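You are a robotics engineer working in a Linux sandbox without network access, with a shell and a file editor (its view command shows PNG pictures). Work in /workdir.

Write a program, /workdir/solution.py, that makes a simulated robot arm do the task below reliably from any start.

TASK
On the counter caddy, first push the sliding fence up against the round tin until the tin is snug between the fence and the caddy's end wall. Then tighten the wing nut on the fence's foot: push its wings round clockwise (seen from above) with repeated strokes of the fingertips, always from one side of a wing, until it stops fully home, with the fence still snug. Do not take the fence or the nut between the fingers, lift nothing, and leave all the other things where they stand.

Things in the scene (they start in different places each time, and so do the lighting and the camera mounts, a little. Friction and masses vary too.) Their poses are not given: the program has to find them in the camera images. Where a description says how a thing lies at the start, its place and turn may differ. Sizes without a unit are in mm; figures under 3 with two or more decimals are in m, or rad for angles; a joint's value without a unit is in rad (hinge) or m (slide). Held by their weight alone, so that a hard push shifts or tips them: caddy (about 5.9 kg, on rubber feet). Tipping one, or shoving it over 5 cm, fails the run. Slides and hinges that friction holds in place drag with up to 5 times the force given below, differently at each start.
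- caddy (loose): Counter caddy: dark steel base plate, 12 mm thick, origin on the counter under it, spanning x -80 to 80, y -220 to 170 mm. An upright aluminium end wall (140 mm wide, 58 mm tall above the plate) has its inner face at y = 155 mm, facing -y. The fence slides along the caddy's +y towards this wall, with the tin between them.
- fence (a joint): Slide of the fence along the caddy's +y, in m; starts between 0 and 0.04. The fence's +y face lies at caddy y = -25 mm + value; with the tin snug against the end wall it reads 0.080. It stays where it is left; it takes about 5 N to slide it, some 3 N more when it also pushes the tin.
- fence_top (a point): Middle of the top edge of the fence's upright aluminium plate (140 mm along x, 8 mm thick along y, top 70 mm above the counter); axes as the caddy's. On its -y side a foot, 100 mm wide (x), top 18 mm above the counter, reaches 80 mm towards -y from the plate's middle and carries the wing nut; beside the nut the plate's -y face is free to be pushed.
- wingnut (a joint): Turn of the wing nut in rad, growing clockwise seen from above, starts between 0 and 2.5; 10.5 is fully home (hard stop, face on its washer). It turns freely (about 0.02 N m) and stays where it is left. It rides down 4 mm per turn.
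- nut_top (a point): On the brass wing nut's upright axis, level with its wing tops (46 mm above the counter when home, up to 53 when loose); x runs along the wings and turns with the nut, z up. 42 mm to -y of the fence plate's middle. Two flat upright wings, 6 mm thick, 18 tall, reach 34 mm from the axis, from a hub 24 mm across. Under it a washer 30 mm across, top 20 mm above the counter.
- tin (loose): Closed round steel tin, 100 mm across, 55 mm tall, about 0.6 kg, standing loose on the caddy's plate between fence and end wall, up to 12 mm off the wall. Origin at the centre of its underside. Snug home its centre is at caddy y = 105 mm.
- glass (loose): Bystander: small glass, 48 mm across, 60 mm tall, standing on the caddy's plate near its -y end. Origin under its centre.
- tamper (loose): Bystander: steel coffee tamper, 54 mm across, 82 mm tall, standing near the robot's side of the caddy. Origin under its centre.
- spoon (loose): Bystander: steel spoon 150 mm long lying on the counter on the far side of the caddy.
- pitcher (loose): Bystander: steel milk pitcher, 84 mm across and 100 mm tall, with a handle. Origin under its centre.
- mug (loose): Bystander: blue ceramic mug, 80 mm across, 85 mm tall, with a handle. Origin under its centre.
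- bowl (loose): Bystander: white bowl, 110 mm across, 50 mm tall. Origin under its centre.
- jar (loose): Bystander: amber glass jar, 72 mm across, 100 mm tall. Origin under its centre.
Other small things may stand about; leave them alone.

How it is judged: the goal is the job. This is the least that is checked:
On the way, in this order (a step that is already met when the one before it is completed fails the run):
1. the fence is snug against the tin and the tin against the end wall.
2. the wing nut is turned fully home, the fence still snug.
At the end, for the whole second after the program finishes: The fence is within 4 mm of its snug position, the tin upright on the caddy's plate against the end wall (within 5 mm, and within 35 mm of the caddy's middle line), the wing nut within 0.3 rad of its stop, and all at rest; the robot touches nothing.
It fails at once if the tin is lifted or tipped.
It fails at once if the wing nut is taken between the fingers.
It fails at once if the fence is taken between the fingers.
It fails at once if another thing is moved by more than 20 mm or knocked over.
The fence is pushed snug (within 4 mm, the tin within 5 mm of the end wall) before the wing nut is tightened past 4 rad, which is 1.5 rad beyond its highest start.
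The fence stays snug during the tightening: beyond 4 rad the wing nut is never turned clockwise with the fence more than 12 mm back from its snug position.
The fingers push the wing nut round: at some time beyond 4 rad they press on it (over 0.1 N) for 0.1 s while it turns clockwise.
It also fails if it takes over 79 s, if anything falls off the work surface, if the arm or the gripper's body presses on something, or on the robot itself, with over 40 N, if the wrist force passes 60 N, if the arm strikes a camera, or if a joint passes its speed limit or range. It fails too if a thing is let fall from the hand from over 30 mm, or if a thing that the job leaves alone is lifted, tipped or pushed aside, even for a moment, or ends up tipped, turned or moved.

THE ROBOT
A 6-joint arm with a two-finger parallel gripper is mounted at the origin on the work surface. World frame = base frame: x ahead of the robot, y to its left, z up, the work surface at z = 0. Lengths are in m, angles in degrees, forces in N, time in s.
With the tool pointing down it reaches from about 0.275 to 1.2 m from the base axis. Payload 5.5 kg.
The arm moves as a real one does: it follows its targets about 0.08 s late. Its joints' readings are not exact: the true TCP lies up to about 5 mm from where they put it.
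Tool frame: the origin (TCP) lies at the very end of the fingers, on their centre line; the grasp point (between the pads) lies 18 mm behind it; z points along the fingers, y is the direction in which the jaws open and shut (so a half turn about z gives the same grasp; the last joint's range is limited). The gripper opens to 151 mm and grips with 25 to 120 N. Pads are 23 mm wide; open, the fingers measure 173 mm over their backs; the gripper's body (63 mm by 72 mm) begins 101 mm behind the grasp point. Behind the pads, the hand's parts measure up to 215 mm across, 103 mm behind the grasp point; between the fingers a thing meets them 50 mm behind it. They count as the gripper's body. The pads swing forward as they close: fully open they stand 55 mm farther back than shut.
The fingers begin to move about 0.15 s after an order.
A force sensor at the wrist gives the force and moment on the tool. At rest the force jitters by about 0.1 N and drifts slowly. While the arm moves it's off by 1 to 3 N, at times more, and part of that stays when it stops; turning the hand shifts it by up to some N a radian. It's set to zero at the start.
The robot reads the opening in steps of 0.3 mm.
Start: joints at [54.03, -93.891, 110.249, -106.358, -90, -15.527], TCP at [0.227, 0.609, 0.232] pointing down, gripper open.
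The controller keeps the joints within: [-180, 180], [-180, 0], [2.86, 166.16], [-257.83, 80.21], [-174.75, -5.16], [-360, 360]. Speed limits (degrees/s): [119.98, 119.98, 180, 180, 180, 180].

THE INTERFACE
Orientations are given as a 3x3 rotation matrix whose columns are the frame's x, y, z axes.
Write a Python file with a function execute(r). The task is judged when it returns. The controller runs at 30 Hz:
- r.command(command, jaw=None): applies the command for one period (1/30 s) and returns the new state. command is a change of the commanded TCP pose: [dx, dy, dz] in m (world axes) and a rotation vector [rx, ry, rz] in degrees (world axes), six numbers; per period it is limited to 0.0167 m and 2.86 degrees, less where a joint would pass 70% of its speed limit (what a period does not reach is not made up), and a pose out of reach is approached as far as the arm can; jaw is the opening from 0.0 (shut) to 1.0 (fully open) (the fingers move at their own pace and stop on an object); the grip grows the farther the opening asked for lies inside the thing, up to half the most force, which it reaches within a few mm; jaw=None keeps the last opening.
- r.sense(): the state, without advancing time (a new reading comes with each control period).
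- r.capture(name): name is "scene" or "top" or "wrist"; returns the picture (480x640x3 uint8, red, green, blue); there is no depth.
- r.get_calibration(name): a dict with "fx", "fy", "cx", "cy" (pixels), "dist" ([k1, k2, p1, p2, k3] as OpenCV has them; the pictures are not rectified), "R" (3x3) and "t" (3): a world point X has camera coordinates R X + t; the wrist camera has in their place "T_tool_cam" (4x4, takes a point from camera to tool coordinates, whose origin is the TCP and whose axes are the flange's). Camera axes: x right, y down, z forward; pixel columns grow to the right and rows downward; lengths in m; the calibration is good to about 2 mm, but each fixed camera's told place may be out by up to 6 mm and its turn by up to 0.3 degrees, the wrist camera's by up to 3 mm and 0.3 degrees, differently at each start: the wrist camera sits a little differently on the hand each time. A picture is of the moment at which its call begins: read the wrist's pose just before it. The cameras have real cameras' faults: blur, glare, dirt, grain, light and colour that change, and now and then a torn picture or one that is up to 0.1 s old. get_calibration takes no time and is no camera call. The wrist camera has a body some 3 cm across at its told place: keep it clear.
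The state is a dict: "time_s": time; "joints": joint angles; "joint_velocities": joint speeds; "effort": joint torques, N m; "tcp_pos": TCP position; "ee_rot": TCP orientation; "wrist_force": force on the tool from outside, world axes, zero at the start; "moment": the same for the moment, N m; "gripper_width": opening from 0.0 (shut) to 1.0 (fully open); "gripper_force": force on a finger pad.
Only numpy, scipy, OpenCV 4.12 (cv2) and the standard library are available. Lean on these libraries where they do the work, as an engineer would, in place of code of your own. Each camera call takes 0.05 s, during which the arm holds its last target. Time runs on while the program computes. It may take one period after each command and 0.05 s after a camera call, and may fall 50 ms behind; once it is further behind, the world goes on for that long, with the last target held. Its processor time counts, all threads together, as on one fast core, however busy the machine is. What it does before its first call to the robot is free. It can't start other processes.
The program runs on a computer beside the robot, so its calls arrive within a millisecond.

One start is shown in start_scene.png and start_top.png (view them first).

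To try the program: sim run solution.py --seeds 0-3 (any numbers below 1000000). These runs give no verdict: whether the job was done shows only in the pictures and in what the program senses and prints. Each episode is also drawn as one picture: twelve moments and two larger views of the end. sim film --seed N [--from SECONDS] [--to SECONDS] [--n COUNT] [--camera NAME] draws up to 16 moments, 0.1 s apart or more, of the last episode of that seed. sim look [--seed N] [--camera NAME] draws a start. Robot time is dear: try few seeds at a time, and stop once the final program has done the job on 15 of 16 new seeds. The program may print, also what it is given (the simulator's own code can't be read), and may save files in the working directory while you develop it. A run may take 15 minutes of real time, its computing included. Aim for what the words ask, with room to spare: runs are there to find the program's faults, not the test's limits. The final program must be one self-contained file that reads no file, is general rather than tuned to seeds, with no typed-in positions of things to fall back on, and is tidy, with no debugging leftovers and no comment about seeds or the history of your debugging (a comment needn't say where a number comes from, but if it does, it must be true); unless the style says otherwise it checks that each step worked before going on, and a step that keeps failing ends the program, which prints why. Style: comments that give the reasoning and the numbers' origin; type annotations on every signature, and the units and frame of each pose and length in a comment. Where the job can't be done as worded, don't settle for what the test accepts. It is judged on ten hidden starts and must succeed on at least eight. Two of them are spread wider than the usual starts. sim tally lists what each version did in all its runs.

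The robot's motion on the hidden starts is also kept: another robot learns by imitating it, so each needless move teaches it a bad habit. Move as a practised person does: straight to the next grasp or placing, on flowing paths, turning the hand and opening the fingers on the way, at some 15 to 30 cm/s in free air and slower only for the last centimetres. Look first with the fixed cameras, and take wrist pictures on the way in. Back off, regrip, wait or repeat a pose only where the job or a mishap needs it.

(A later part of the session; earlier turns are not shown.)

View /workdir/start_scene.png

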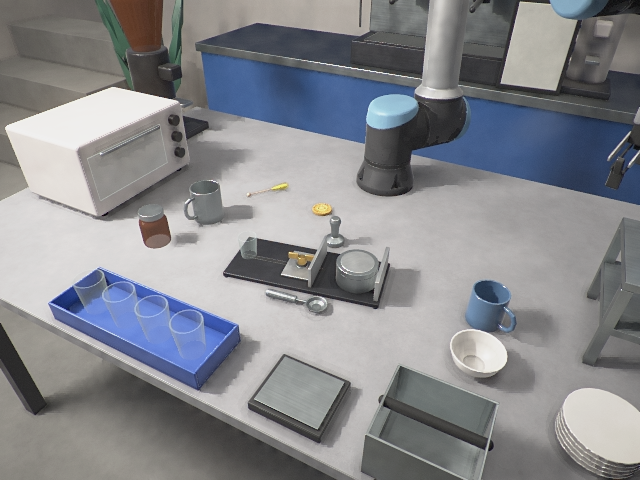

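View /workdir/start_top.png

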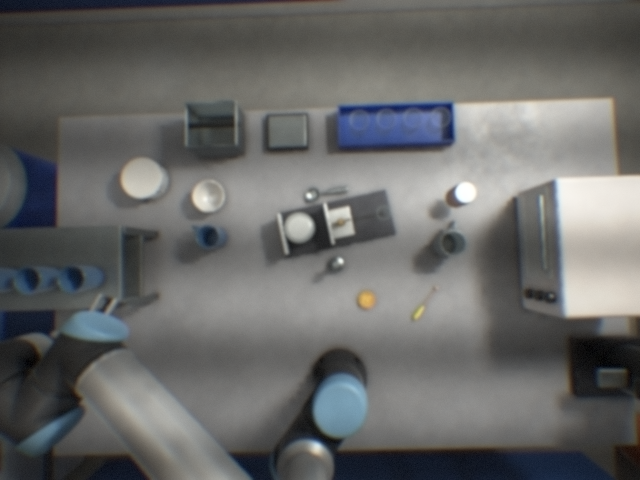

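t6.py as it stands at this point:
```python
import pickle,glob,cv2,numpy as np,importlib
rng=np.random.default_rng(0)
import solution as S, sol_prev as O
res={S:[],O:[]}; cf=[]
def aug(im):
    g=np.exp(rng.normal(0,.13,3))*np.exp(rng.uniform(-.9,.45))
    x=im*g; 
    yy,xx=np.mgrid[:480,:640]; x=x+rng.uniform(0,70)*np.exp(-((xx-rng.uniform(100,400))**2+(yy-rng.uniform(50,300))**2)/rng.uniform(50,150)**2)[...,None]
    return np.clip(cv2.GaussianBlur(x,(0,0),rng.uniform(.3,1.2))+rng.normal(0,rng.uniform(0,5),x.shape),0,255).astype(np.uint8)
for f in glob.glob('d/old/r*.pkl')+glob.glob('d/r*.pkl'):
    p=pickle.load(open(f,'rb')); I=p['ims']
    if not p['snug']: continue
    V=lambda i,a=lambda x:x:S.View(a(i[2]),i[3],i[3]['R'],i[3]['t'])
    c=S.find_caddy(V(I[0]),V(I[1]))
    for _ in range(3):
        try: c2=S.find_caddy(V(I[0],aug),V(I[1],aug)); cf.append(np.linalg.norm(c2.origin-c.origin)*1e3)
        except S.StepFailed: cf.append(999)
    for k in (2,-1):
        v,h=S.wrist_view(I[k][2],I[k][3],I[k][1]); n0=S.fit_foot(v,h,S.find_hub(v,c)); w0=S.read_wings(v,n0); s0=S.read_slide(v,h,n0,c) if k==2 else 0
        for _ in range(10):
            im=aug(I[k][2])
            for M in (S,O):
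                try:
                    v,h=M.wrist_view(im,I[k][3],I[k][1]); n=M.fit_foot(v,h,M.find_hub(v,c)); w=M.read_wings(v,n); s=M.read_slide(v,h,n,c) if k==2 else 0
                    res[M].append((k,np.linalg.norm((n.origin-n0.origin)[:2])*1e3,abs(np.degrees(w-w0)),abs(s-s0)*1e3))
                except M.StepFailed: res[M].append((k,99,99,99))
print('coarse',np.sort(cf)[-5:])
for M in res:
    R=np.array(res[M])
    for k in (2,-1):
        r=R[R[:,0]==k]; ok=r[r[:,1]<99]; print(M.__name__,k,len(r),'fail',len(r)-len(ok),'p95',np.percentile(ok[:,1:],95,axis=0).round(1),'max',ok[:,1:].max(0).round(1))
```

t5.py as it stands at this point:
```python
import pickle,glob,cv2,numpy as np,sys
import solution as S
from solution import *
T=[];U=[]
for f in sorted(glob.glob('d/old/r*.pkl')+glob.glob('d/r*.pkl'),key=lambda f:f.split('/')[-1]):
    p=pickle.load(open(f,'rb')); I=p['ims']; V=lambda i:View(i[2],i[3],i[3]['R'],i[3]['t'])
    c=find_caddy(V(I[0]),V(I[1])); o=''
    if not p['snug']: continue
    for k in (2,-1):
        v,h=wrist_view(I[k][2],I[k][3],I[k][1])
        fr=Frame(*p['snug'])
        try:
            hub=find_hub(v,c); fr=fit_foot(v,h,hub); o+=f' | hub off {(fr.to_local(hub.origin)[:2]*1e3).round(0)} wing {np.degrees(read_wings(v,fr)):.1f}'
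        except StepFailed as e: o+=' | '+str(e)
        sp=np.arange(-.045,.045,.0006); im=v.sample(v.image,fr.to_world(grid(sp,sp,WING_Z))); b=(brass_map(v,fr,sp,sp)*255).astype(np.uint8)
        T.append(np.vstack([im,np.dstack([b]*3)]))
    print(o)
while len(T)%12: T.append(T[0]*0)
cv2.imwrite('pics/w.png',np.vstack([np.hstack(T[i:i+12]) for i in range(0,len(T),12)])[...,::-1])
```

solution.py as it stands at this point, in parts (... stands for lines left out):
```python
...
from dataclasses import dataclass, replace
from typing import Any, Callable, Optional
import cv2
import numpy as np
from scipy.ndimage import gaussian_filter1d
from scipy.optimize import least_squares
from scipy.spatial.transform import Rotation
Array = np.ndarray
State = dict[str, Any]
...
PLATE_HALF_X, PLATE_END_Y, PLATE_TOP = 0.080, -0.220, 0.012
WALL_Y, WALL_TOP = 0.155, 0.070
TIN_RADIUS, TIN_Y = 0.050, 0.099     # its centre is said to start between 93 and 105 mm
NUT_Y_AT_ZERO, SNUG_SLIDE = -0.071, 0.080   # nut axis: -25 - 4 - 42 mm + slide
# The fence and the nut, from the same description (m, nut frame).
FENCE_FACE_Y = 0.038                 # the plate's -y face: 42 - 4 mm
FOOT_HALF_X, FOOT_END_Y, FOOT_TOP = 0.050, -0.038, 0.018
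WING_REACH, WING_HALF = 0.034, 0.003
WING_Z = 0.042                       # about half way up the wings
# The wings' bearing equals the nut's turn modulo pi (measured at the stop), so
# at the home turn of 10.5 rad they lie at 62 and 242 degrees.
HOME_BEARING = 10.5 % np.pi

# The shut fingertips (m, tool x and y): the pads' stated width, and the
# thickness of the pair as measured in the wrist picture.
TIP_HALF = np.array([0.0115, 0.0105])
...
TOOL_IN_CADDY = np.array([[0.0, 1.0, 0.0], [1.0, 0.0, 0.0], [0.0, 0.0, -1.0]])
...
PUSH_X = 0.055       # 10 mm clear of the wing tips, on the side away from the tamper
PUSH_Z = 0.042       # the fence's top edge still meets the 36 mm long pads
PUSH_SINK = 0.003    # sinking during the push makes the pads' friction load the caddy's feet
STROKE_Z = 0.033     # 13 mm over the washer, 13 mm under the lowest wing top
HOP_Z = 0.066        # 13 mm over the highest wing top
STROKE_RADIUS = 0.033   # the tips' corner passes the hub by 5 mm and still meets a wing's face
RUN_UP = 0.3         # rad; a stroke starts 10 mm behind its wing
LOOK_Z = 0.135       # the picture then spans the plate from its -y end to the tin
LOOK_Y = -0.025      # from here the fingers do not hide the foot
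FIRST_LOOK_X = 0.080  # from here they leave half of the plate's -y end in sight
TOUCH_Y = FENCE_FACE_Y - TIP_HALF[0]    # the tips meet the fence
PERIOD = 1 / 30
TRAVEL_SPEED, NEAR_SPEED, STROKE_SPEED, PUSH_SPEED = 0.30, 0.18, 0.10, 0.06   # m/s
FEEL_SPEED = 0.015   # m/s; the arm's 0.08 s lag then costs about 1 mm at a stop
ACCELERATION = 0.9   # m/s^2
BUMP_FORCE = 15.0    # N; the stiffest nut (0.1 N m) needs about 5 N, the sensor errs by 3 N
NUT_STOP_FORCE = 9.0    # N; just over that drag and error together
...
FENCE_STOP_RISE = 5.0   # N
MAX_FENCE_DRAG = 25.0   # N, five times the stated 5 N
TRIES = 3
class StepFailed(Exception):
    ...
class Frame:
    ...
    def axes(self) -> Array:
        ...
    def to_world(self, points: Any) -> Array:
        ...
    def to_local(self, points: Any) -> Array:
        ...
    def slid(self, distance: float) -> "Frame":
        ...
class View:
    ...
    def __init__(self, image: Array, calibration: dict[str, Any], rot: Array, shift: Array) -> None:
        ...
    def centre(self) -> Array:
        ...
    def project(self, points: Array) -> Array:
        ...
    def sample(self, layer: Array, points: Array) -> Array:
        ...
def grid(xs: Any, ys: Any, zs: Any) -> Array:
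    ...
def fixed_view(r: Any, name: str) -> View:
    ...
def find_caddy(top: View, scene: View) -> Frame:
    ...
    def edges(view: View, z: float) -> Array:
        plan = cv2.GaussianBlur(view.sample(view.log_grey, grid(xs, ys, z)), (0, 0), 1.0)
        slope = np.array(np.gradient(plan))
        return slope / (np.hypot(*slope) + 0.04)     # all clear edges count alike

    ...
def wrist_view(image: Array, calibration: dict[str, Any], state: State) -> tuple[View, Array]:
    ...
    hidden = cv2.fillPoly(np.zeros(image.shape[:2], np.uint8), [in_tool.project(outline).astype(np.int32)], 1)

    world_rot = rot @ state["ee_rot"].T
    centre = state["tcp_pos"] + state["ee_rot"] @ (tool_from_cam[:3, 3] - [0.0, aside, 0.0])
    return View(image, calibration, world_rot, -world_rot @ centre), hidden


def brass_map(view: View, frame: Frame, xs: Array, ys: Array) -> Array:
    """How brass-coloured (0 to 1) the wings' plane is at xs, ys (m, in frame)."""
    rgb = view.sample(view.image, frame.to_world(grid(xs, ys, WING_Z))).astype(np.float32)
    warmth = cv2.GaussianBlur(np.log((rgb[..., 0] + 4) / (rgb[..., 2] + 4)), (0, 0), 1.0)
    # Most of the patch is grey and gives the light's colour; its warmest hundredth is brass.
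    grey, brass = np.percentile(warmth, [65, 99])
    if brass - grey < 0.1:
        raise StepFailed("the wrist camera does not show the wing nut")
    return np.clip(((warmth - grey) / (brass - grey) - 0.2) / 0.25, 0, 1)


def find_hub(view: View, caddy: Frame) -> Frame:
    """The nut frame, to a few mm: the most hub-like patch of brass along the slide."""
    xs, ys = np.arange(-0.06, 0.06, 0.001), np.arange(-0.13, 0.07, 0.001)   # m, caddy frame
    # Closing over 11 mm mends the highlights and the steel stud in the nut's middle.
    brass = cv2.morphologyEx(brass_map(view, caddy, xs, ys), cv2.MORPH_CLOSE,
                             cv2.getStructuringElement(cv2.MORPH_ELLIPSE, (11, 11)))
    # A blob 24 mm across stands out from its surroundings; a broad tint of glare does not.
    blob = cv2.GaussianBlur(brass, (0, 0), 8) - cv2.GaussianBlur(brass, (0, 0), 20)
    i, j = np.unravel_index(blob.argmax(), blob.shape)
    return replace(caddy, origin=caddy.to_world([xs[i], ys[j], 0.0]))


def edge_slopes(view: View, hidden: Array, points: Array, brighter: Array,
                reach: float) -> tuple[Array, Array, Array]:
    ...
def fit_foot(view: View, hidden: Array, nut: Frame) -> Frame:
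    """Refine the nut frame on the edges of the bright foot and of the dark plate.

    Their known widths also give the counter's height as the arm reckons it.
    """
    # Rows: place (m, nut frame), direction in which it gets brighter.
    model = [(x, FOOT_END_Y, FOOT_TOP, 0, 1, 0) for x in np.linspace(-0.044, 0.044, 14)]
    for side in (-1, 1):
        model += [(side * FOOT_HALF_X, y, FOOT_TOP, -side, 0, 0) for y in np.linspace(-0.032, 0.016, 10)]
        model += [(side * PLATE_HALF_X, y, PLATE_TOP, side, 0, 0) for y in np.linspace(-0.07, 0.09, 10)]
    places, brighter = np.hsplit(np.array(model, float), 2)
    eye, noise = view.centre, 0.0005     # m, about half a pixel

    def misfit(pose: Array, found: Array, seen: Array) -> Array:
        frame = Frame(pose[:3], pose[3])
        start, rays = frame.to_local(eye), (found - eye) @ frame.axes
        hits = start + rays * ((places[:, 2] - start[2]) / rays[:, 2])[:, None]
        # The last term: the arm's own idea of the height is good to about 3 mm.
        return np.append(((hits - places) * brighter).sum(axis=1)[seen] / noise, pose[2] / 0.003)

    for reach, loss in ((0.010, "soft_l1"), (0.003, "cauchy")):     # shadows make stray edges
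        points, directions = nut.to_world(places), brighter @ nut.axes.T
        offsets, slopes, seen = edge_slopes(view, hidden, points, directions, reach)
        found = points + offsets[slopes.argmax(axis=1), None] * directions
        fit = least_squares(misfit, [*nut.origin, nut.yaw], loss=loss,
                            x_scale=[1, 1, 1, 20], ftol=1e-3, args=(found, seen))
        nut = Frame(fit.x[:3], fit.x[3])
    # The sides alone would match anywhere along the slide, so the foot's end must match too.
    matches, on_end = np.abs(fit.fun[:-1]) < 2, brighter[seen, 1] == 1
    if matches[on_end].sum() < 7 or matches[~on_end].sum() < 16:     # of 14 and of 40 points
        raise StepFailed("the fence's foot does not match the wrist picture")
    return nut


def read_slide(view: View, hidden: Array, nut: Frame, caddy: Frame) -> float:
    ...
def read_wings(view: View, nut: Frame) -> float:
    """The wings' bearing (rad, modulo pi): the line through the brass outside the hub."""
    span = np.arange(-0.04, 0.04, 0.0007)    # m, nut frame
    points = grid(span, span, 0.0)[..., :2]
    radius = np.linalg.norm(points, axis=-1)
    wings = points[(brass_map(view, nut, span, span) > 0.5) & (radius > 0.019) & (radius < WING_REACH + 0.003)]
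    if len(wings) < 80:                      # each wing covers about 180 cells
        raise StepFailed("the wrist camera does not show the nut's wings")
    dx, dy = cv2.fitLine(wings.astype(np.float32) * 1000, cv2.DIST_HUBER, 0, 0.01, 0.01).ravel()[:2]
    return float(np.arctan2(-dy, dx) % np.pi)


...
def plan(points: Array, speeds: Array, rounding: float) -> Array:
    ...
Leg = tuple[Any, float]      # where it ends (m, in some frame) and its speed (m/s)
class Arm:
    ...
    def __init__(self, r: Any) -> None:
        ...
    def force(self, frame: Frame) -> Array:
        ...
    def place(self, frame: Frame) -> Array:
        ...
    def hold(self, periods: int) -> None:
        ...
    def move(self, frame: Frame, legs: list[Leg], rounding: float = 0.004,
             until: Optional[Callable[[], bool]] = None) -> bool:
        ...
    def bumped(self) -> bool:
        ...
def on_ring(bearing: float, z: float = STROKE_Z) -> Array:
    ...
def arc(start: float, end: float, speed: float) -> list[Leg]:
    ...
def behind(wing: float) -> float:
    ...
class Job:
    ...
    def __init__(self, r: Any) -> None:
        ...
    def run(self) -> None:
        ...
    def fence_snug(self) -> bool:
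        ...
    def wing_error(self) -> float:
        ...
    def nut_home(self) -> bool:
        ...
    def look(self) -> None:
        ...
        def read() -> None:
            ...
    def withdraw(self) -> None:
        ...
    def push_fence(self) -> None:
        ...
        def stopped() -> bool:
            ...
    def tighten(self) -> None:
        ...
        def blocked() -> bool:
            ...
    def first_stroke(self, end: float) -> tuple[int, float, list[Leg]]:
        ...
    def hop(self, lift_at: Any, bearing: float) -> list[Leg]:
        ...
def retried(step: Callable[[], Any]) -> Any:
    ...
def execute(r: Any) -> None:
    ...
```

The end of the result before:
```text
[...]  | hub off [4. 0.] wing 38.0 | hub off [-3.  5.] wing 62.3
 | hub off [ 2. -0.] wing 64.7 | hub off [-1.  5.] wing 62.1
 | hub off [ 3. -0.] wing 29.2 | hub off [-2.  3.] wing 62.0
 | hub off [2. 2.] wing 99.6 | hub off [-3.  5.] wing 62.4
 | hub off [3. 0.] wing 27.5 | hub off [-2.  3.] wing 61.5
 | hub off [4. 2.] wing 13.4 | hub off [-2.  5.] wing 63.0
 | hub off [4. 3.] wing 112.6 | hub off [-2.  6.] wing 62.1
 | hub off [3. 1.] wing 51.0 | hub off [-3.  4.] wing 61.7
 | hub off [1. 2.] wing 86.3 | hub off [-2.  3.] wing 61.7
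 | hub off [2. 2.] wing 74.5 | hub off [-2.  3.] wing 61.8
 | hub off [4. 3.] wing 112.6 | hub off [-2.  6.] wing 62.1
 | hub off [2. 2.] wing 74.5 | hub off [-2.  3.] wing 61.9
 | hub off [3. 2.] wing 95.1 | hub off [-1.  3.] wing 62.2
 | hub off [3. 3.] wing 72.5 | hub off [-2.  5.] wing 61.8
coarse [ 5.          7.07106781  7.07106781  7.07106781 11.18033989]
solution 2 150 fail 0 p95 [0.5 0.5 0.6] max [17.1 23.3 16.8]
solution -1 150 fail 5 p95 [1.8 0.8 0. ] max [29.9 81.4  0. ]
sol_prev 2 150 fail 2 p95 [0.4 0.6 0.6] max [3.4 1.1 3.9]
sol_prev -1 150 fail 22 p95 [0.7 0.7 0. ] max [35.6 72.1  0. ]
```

```bash
cd /workdir; python3 - <<'E'
s=open('solution.py').read()
def rep(a,b,n=1):
    global s
    assert s.count(a)==n,a
    s=s.replace(a,b)
rep("WING_Z = 0.042                       # about half way up the wings","HUB_Z, WING_Z = 0.030, 0.042         # about half way up each")
rep('''xs: Array, ys: Array) -> Array:
    """How brass-coloured (0 to 1) the wings' plane is at xs, ys (m, in frame)."""''','''xs: Array, ys: Array, z: float) -> Array:
    """How brass-coloured (0 to 1) the picture is over the grid xs, ys at height z (m, in frame)."""''')
rep("grid(xs, ys, WING_Z)","grid(xs, ys, z)")
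rep("brass_map(view, caddy, xs, ys)","brass_map(view, caddy, xs, ys, HUB_Z)")
rep('''    wings = points[(brass_map(view, nut, span, span) > 0.5) & (radius''','''    brass = brass_map(view, nut, span, span, WING_Z) > 0.5
    wings = points[brass & (radius''')
open('solution.py','w').write(s)
t=open('t6.py').read()
t=t.replace("                except M.StepFailed: res","""                    if M is S and max(res[M][-1][1:3])>4:
                        hb=M.find_hub(v,c); o=im.copy(); print(k,np.round(res[M][-1],1),(n0.to_local(hb.origin)*1e3).round(),(n0.to_local(n.origin)*1e3).round())
                        for q in v.project(n.to_world([[-.05,-.038,.018],[.05,-.038,.018],[0,0,.04]])): cv2.circle(o,tuple(np.rint(q).astype(int)),3,(255,0,0),-1)
                        B.append(o[:340,100:480])
                except M.StepFailed: res""").replace("res={","B=[];res={")
t+="\nif B: cv2.imwrite('pics/w.png',np.hstack(B[:5])[...,::-1])\n"
open('t6.py','w').write(t)
E
sed -i 's/brass_map(v,fr,sp,sp)/brass_map(v,fr,sp,sp,WING_Z)/' t5.py; python3 t5.py|head -8; python3 t6.py
```

View /workdir/pics/w.png

```text
 | hub off [ 1. -0.] wing 28.7 | hub off [-2.  3.] wing 61.7
 | hub off [ 1. -1.] wing 38.0 | hub off [-2.  3.] wing 62.3
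 | hub off [-1. -0.] wing 64.7 | hub off [-0.  3.] wing 62.2
 | hub off [-0. -1.] wing 29.1 | hub off [-1.  1.] wing 62.0
 | hub off [0. 0.] wing 99.6 | hub off [-1.  2.] wing 62.4
 | hub off [ 0. -0.] wing 27.5 | hub off [-1.  1.] wing 61.6
 | hub off [-1. -0.] wing 13.3 | hub off [-1.  2.] wing 62.8
 | hub off [1. 2.] wing 112.5 | hub off [-1.  4.] wing 62.1
-1 [-1.  37.6 76.8  0. ] [ 29. -16.   3.] [ 34. -16.   9.]
-1 [-1.   4.2  0.   0. ] [-1.  1.  4.] [-3.  3. 10.]
-1 [-1.  26.2  1.6  0. ] [ 27. -20.   2.] [ 24. -10.   8.]
-1 [-1.  38.7 75.1  0. ] [ 29. -16.   6.] [ 33. -19.  10.]
2 [ 2.  12.2 18.9 11.3] [ 6. 18.  3.] [ 0. 12.  2.]
coarse [ 5.          7.07106781  7.07106781  7.07106781 11.18033989]
solution 2 150 fail 0 p95 [0.7 0.5 0.8] max [12.2 18.9 11.3]
solution -1 150 fail 4 p95 [0.8 0.7 0. ] max [38.7 76.8  0. ]
sol_prev 2 150 fail 2 p95 [2.7 0.6 1.4] max [3.5 1.1 3.9]
sol_prev -1 150 fail 22 p95 [1.8 0.8 0. ] max [35.6 72.1  0. ]
```

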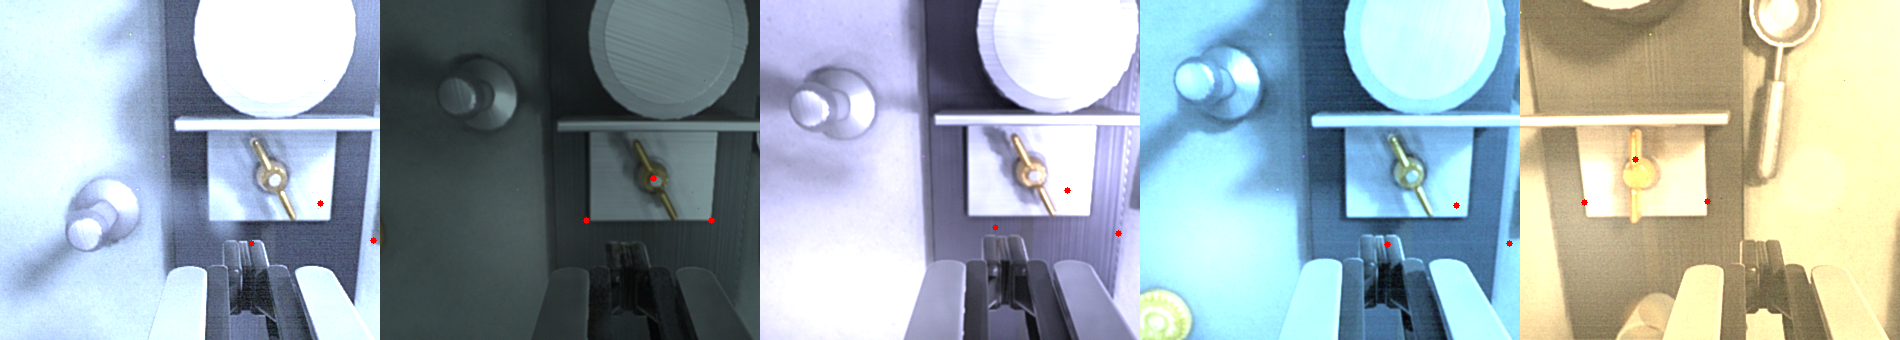

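```bash
cd /workdir; python3 - <<'E'
s=open('solution.py').read()
def rep(a,b,n=1):
    global s
    assert s.count(a)==n,a
    s=s.replace(a,b)
rep('''    # Most of the patch is grey''','''    warmth[rgb[..., 2] > 220] = np.percentile(warmth, 30)     # burnt-out metal tells no colour
    # Most of the patch is grey''')
rep('''    for reach, loss in ((0.010, "soft_l1"), (0.003, "cauchy")):     # shadows make stray edges
''','''    searches = []
    for reach, loss in ((0.010, "soft_l1"), (0.003, "cauchy")):     # shadows make stray edges
''')
rep('''        found = points + offsets[slopes.argmax(axis=1), None] * directions
''','''        searches.append((points + offsets[slopes.argmax(axis=1), None] * directions, seen))
''')
rep("args=(found, seen))","args=searches[-1])")
rep('''    # The sides alone would match anywhere along the slide, so the foot's end must match too.
    matches, on_end = np.abs(fit.fun[:-1]) < 2, brighter[seen, 1] == 1
''','''    # Judge by the wide search, where few edges agree by chance. The sides alone would
    # match anywhere along the slide, so the foot's end must match too.
    found, seen = searches[0]
    matches, on_end = np.abs(misfit(fit.x, found, seen)[:-1]) < 3, brighter[seen, 1] == 1
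''')
rep("matches[~on_end].sum() < 16","matches[~on_end].sum() < 14")
open('solution.py','w').write(s)
E
python3 t5.py | grep -c -v 'wing [0-9.]* .*wing 6'; python3 t6.py;  sim run solution.py --seeds 3000-3007 | grep -v -e drawn -e printed
```

```text
0
-1 [-1.   4.2  0.   0. ] [-1.  1.  4.] [-3.  3. 10.]
-1 [-1.   0.3  5.7  0. ] [-2.  1.  1.] [-0. -0.  2.]
2 [ 2.  12.2 18.9 11.3] [ 6. 18.  3.] [ 0. 12.  2.]
coarse [ 5.          7.07106781  7.07106781  7.07106781 11.18033989]
solution 2 150 fail 0 p95 [0.7 0.5 0.8] max [12.2 18.9 11.3]
solution -1 150 fail 1 p95 [0.6 0.7 0. ] max [4.2 5.7 0. ]
sol_prev 2 150 fail 2 p95 [2.7 0.6 1.4] max [3.5 1.1 3.9]
sol_prev -1 150 fail 22 p95 [1.8 0.8 0. ] max [35.6 72.2  0. ]
seed 3000: ran (15.4 s)
  peaks (forces smoothed over 0.04 s; joint_speed as a share of its limit): {'wrist_N': 27.35, 'joint_speed': 0.3}
    Done: both stops were felt; the last picture has the fence +0.6 mm from snug and the wings +0.00 rad from home.
seed 3001: ran (15.2 s)
  peaks (forces smoothed over 0.04 s; joint_speed as a share of its limit): {'wrist_N': 21.7, 'joint_speed': 0.31}
    Done: both stops were felt; the last picture has the fence -0.4 mm from snug and the wings +0.01 rad from home.
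seed 3002: ran (15.53 s)
  peaks (forces smoothed over 0.04 s; joint_speed as a share of its limit): {'wrist_N': 26.85, 'joint_speed': 0.29}
    Done: both stops were felt; the last picture has the fence +0.9 mm from snug and the wings +0.02 rad from home.
seed 3003: ran (15.23 s)
  peaks (forces smoothed over 0.04 s; joint_speed as a share of its limit): {'wrist_N': 22.72, 'joint_speed': 0.31}
    Done: both stops were felt; the last picture has the fence +0.5 mm from snug and the wings +0.01 rad from home.
seed 3004: ran (14.3 s)
  peaks (forces smoothed over 0.04 s; joint_speed as a share of its limit): {'wrist_N': 26.06, 'joint_speed': 0.27}
    Done: both stops were felt; the last picture has the fence -0.1 mm from snug and the wings +0.00 rad from home.
seed 3005: ran (14.37 s)
  peaks (forces smoothed over 0.04 s; joint_speed as a share of its limit): {'wrist_N': 25.52, 'joint_speed': 0.32}
    Done: both stops were felt; the last picture has the fence +0.6 mm from snug and the wings +0.00 rad from home.
seed 3006: ran (14.9 s)
  peaks (forces smoothed over 0.04 s; joint_speed as a share of its limit): {'wrist_N': 25.78, 'joint_speed': 0.28}
    Done: both stops were felt; the last picture has the fence -0.2 mm from snug and the wings +0.01 rad from home.
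seed 3007: ran (14.8 s)
  peaks (forces smoothed over 0.04 s; joint_speed as a share of its limit): {'wrist_N': 17.89, 'joint_speed': 0.27}
    Done: both stops were felt; the last picture has the fence -0.5 mm from snug and the wings +0.01 rad from home.
8 run
```

```bash
cd /workdir; sim run solution.py --seeds 3008-3015 | grep -v -e drawn -e printed; python3 - <<'E'
import cv2,glob,numpy as np
A=[];B=[]
for s in range(3000,3016):
    im=cv2.imread(sorted(glob.glob(f'pics/film_*_{s}.png'))[-1]); A.append(im[675:975,120:600]); B.append(im[790:980,730:1060])
cv2.imwrite('pics/w.png',np.vstack([np.hstack(A[i:i+4]) for i in range(0,16,4)]))
E
sim film --seed 3012 --from 3 --to 13.5 --n 16 --camera wrist; sim tally
```

View /workdir/pics/w.png

```text
seed 3008: ran (14.53 s)
  peaks (forces smoothed over 0.04 s; joint_speed as a share of its limit): {'wrist_N': 23.42, 'joint_speed': 0.29}
    Done: both stops were felt; the last picture has the fence +0.7 mm from snug and the wings +0.01 rad from home.
seed 3009: ran (15.7 s)
  peaks (forces smoothed over 0.04 s; joint_speed as a share of its limit): {'wrist_N': 26.08, 'joint_speed': 0.37}
    Done: both stops were felt; the last picture has the fence +0.1 mm from snug and the wings +0.01 rad from home.
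seed 3010: ran (14.67 s)
  peaks (forces smoothed over 0.04 s; joint_speed as a share of its limit): {'wrist_N': 30.44, 'joint_speed': 0.32}
    Done: both stops were felt; the last picture has the fence -0.5 mm from snug and the wings +0.00 rad from home.
seed 3011: ran (14.3 s)
  peaks (forces smoothed over 0.04 s; joint_speed as a share of its limit): {'wrist_N': 26.05, 'joint_speed': 0.28}
    Done: both stops were felt; the last picture has the fence +1.3 mm from snug and the wings -0.00 rad from home.
seed 3012: ran (15.2 s)
  peaks (forces smoothed over 0.04 s; joint_speed as a share of its limit): {'wrist_N': 27.85, 'joint_speed': 0.35}
    Done: both stops were felt; the last picture has the fence +0.3 mm from snug and the wings +0.02 rad from home.
seed 3013: ran (15.43 s)
  peaks (forces smoothed over 0.04 s; joint_speed as a share of its limit): {'wrist_N': 26.88, 'joint_speed': 0.32}
    Done: both stops were felt; the last picture has the fence +1.0 mm from snug and the wings +0.02 rad from home.
seed 3014: ran (15.9 s)
  peaks (forces smoothed over 0.04 s; joint_speed as a share of its limit): {'wrist_N': 24.55, 'joint_speed': 0.32}
    Done: both stops were felt; the last picture has the fence -0.4 mm from snug and the wings -0.00 rad from home.
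seed 3015: ran (14.9 s)
  peaks (forces smoothed over 0.04 s; joint_speed as a share of its limit): {'wrist_N': 26.7, 'joint_speed': 0.28}
    Done: both stops were felt; the last picture has the fence -0.0 mm from snug and the wings +0.01 rad from home.
8 run
picture: /workdir/pics/part_0_3012.png
versions 1-1: 12 runs
version 2, probe2.py: 3 runs, on seeds 0-2; peak wrist force 1 N, highest fall 0 mm, largest shift of a thing to be left alone 0 mm
version 3, solution.py: 1 runs, on seeds 0; peak wrist force 26 N, highest fall 0 mm, largest shift of a thing to be left alone 0 mm
version 4, dev.py: 5 runs, on seeds 3-7; peak wrist force 24 N, highest fall 0 mm, largest shift of a thing to be left alone 1 mm
version 5, probe3.py: 3 runs, on seeds 3-5; peak wrist force 14 N, highest fall 0 mm, largest shift of a thing to be left alone 0 mm
version 6, fault.py: 2 runs, on seeds 8-9; peak wrist force 23 N, highest fall 0 mm, largest shift of a thing to be left alone 0 mm
version 7, solution.py: 8 runs, on seeds 1000-1007; peak wrist force 25 N, highest fall 0 mm, largest shift of a thing to be left alone 48 mm
version 8, dev.py: 3 runs, on seeds 1001,1005,1007; peak wrist force 21 N, highest fall 0 mm, largest shift of a thing to be left alone 48 mm
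version 9, dev.py: 4 runs, on seeds 1001-1002,1005,1007; peak wrist force 28 N, highest fall 0 mm, largest shift of a thing to be left alone 0 mm
version 10, fault.py: 1 runs, on seeds 1005; peak wrist force 24 N, highest fall 0 mm, largest shift of a thing to be left alone 0 mm
version 11, solution.py: 8 runs, on seeds 2000-2007; peak wrist force 31 N, highest fall 0 mm, largest shift of a thing to be left alone 0 mm
version 12, dev.py: 2 runs, on seeds 2000,2004; peak wrist force 25 N, highest fall 0 mm, largest shift of a thing to be left alone 0 mm
version 13, solution.py as it stands: 16 runs, on seeds 3000-3015; peak wrist force 30 N, highest fall 0 mm, largest shift of a thing to be left alone 0 mm
```

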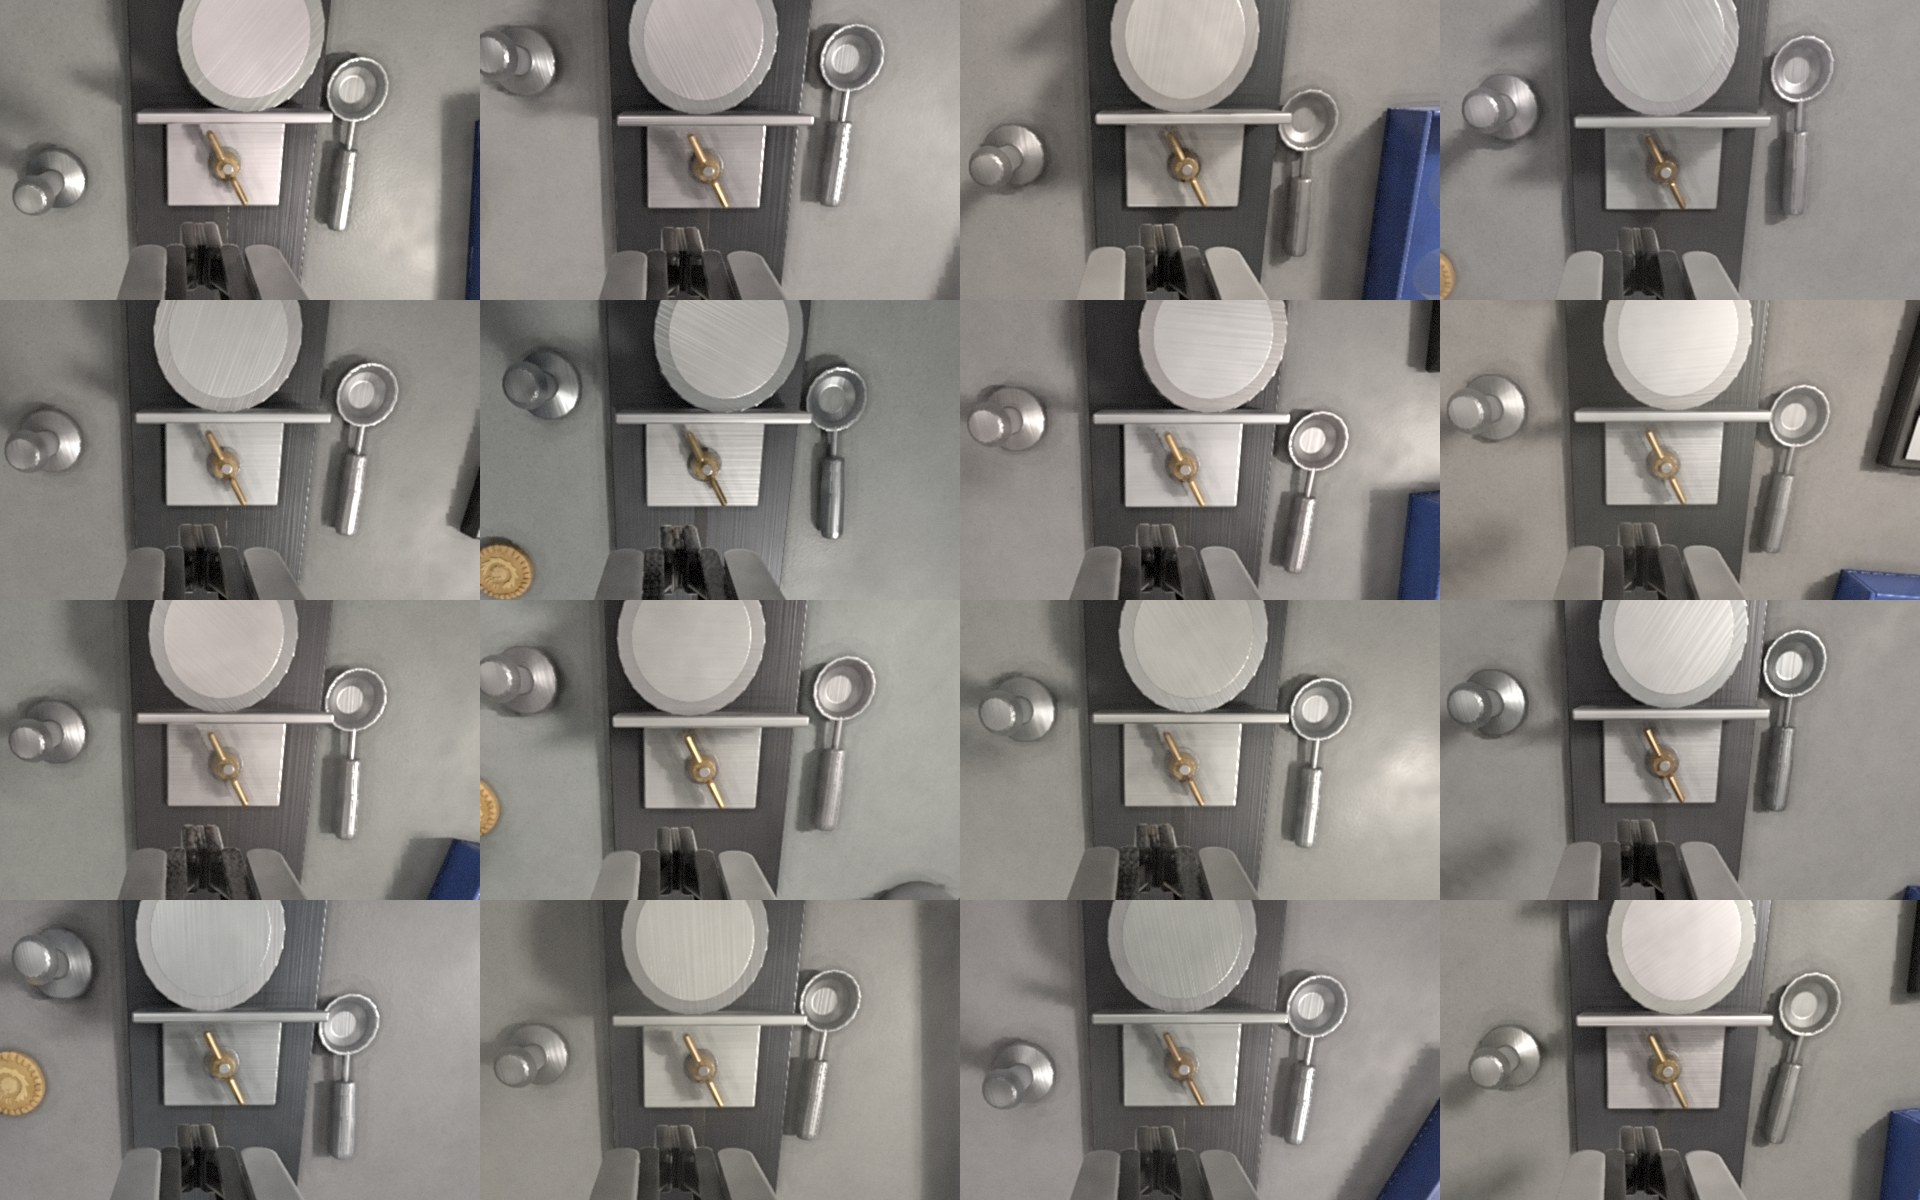

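View /workdir/pics/part_0_3012.png

```bash
cd /workdir; python3 - <<'E'
import ast,re
s=open('solution.py').read(); t=ast.parse(s)
for n in ast.walk(t):
    if isinstance(n,ast.FunctionDef):
        if n.returns is None or any(a.annotation is None and a.arg!='self' for a in n.args.args): print('unannotated',n.name)
        if len(re.findall(r'\b'+n.name+r'\b',s))<2: print('unused',n.name)
for c in set(re.findall(r'\b[A-Z][A-Z_]{3,}\b',s)):
    if len(re.findall(r'\b'+c+r'\b',s))<2: print('once',c)
E
grep -n -i -E 'seed|open\(|imwrite|pickle|print' solution.py; wc -l solution.py; rm -f dev.py fault.py probe*.py sol_prev.py t?.py m.py vis0.py mk.sh; ls
```

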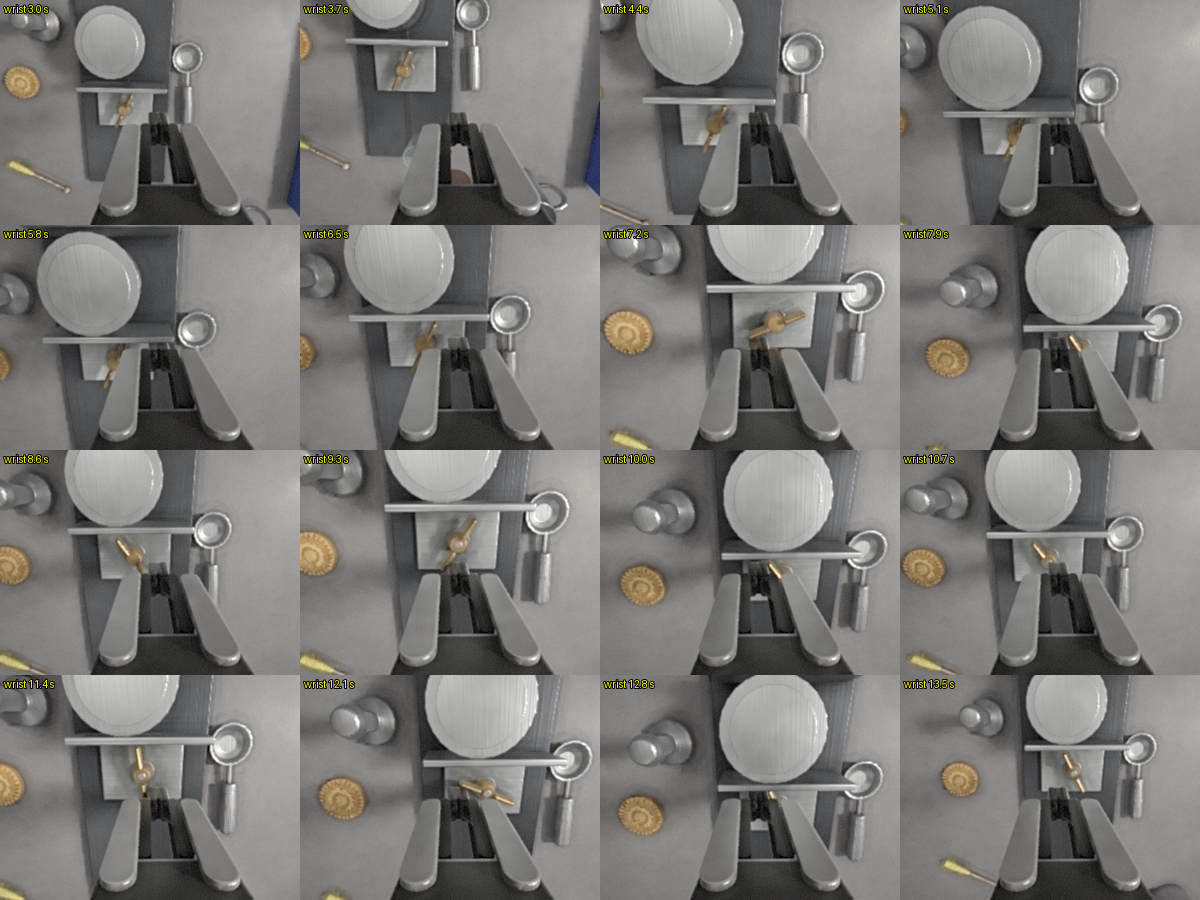

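```text
unused execute
once MORPH_ELLIPSE
once DIST_HUBER
once INTER_LINEAR
once MORPH_CLOSE
once BORDER_REPLICATE
442:                print(f"Setback: {fault}.")
600:        print(f"Giving up: {fault}.")
602:        print(f"Done: both stops were felt; the last picture has the fence {1000 * job.travel:+.1f} mm "
603 solution.py
d
pics
solution.py
start_scene.png
start_top.png
```

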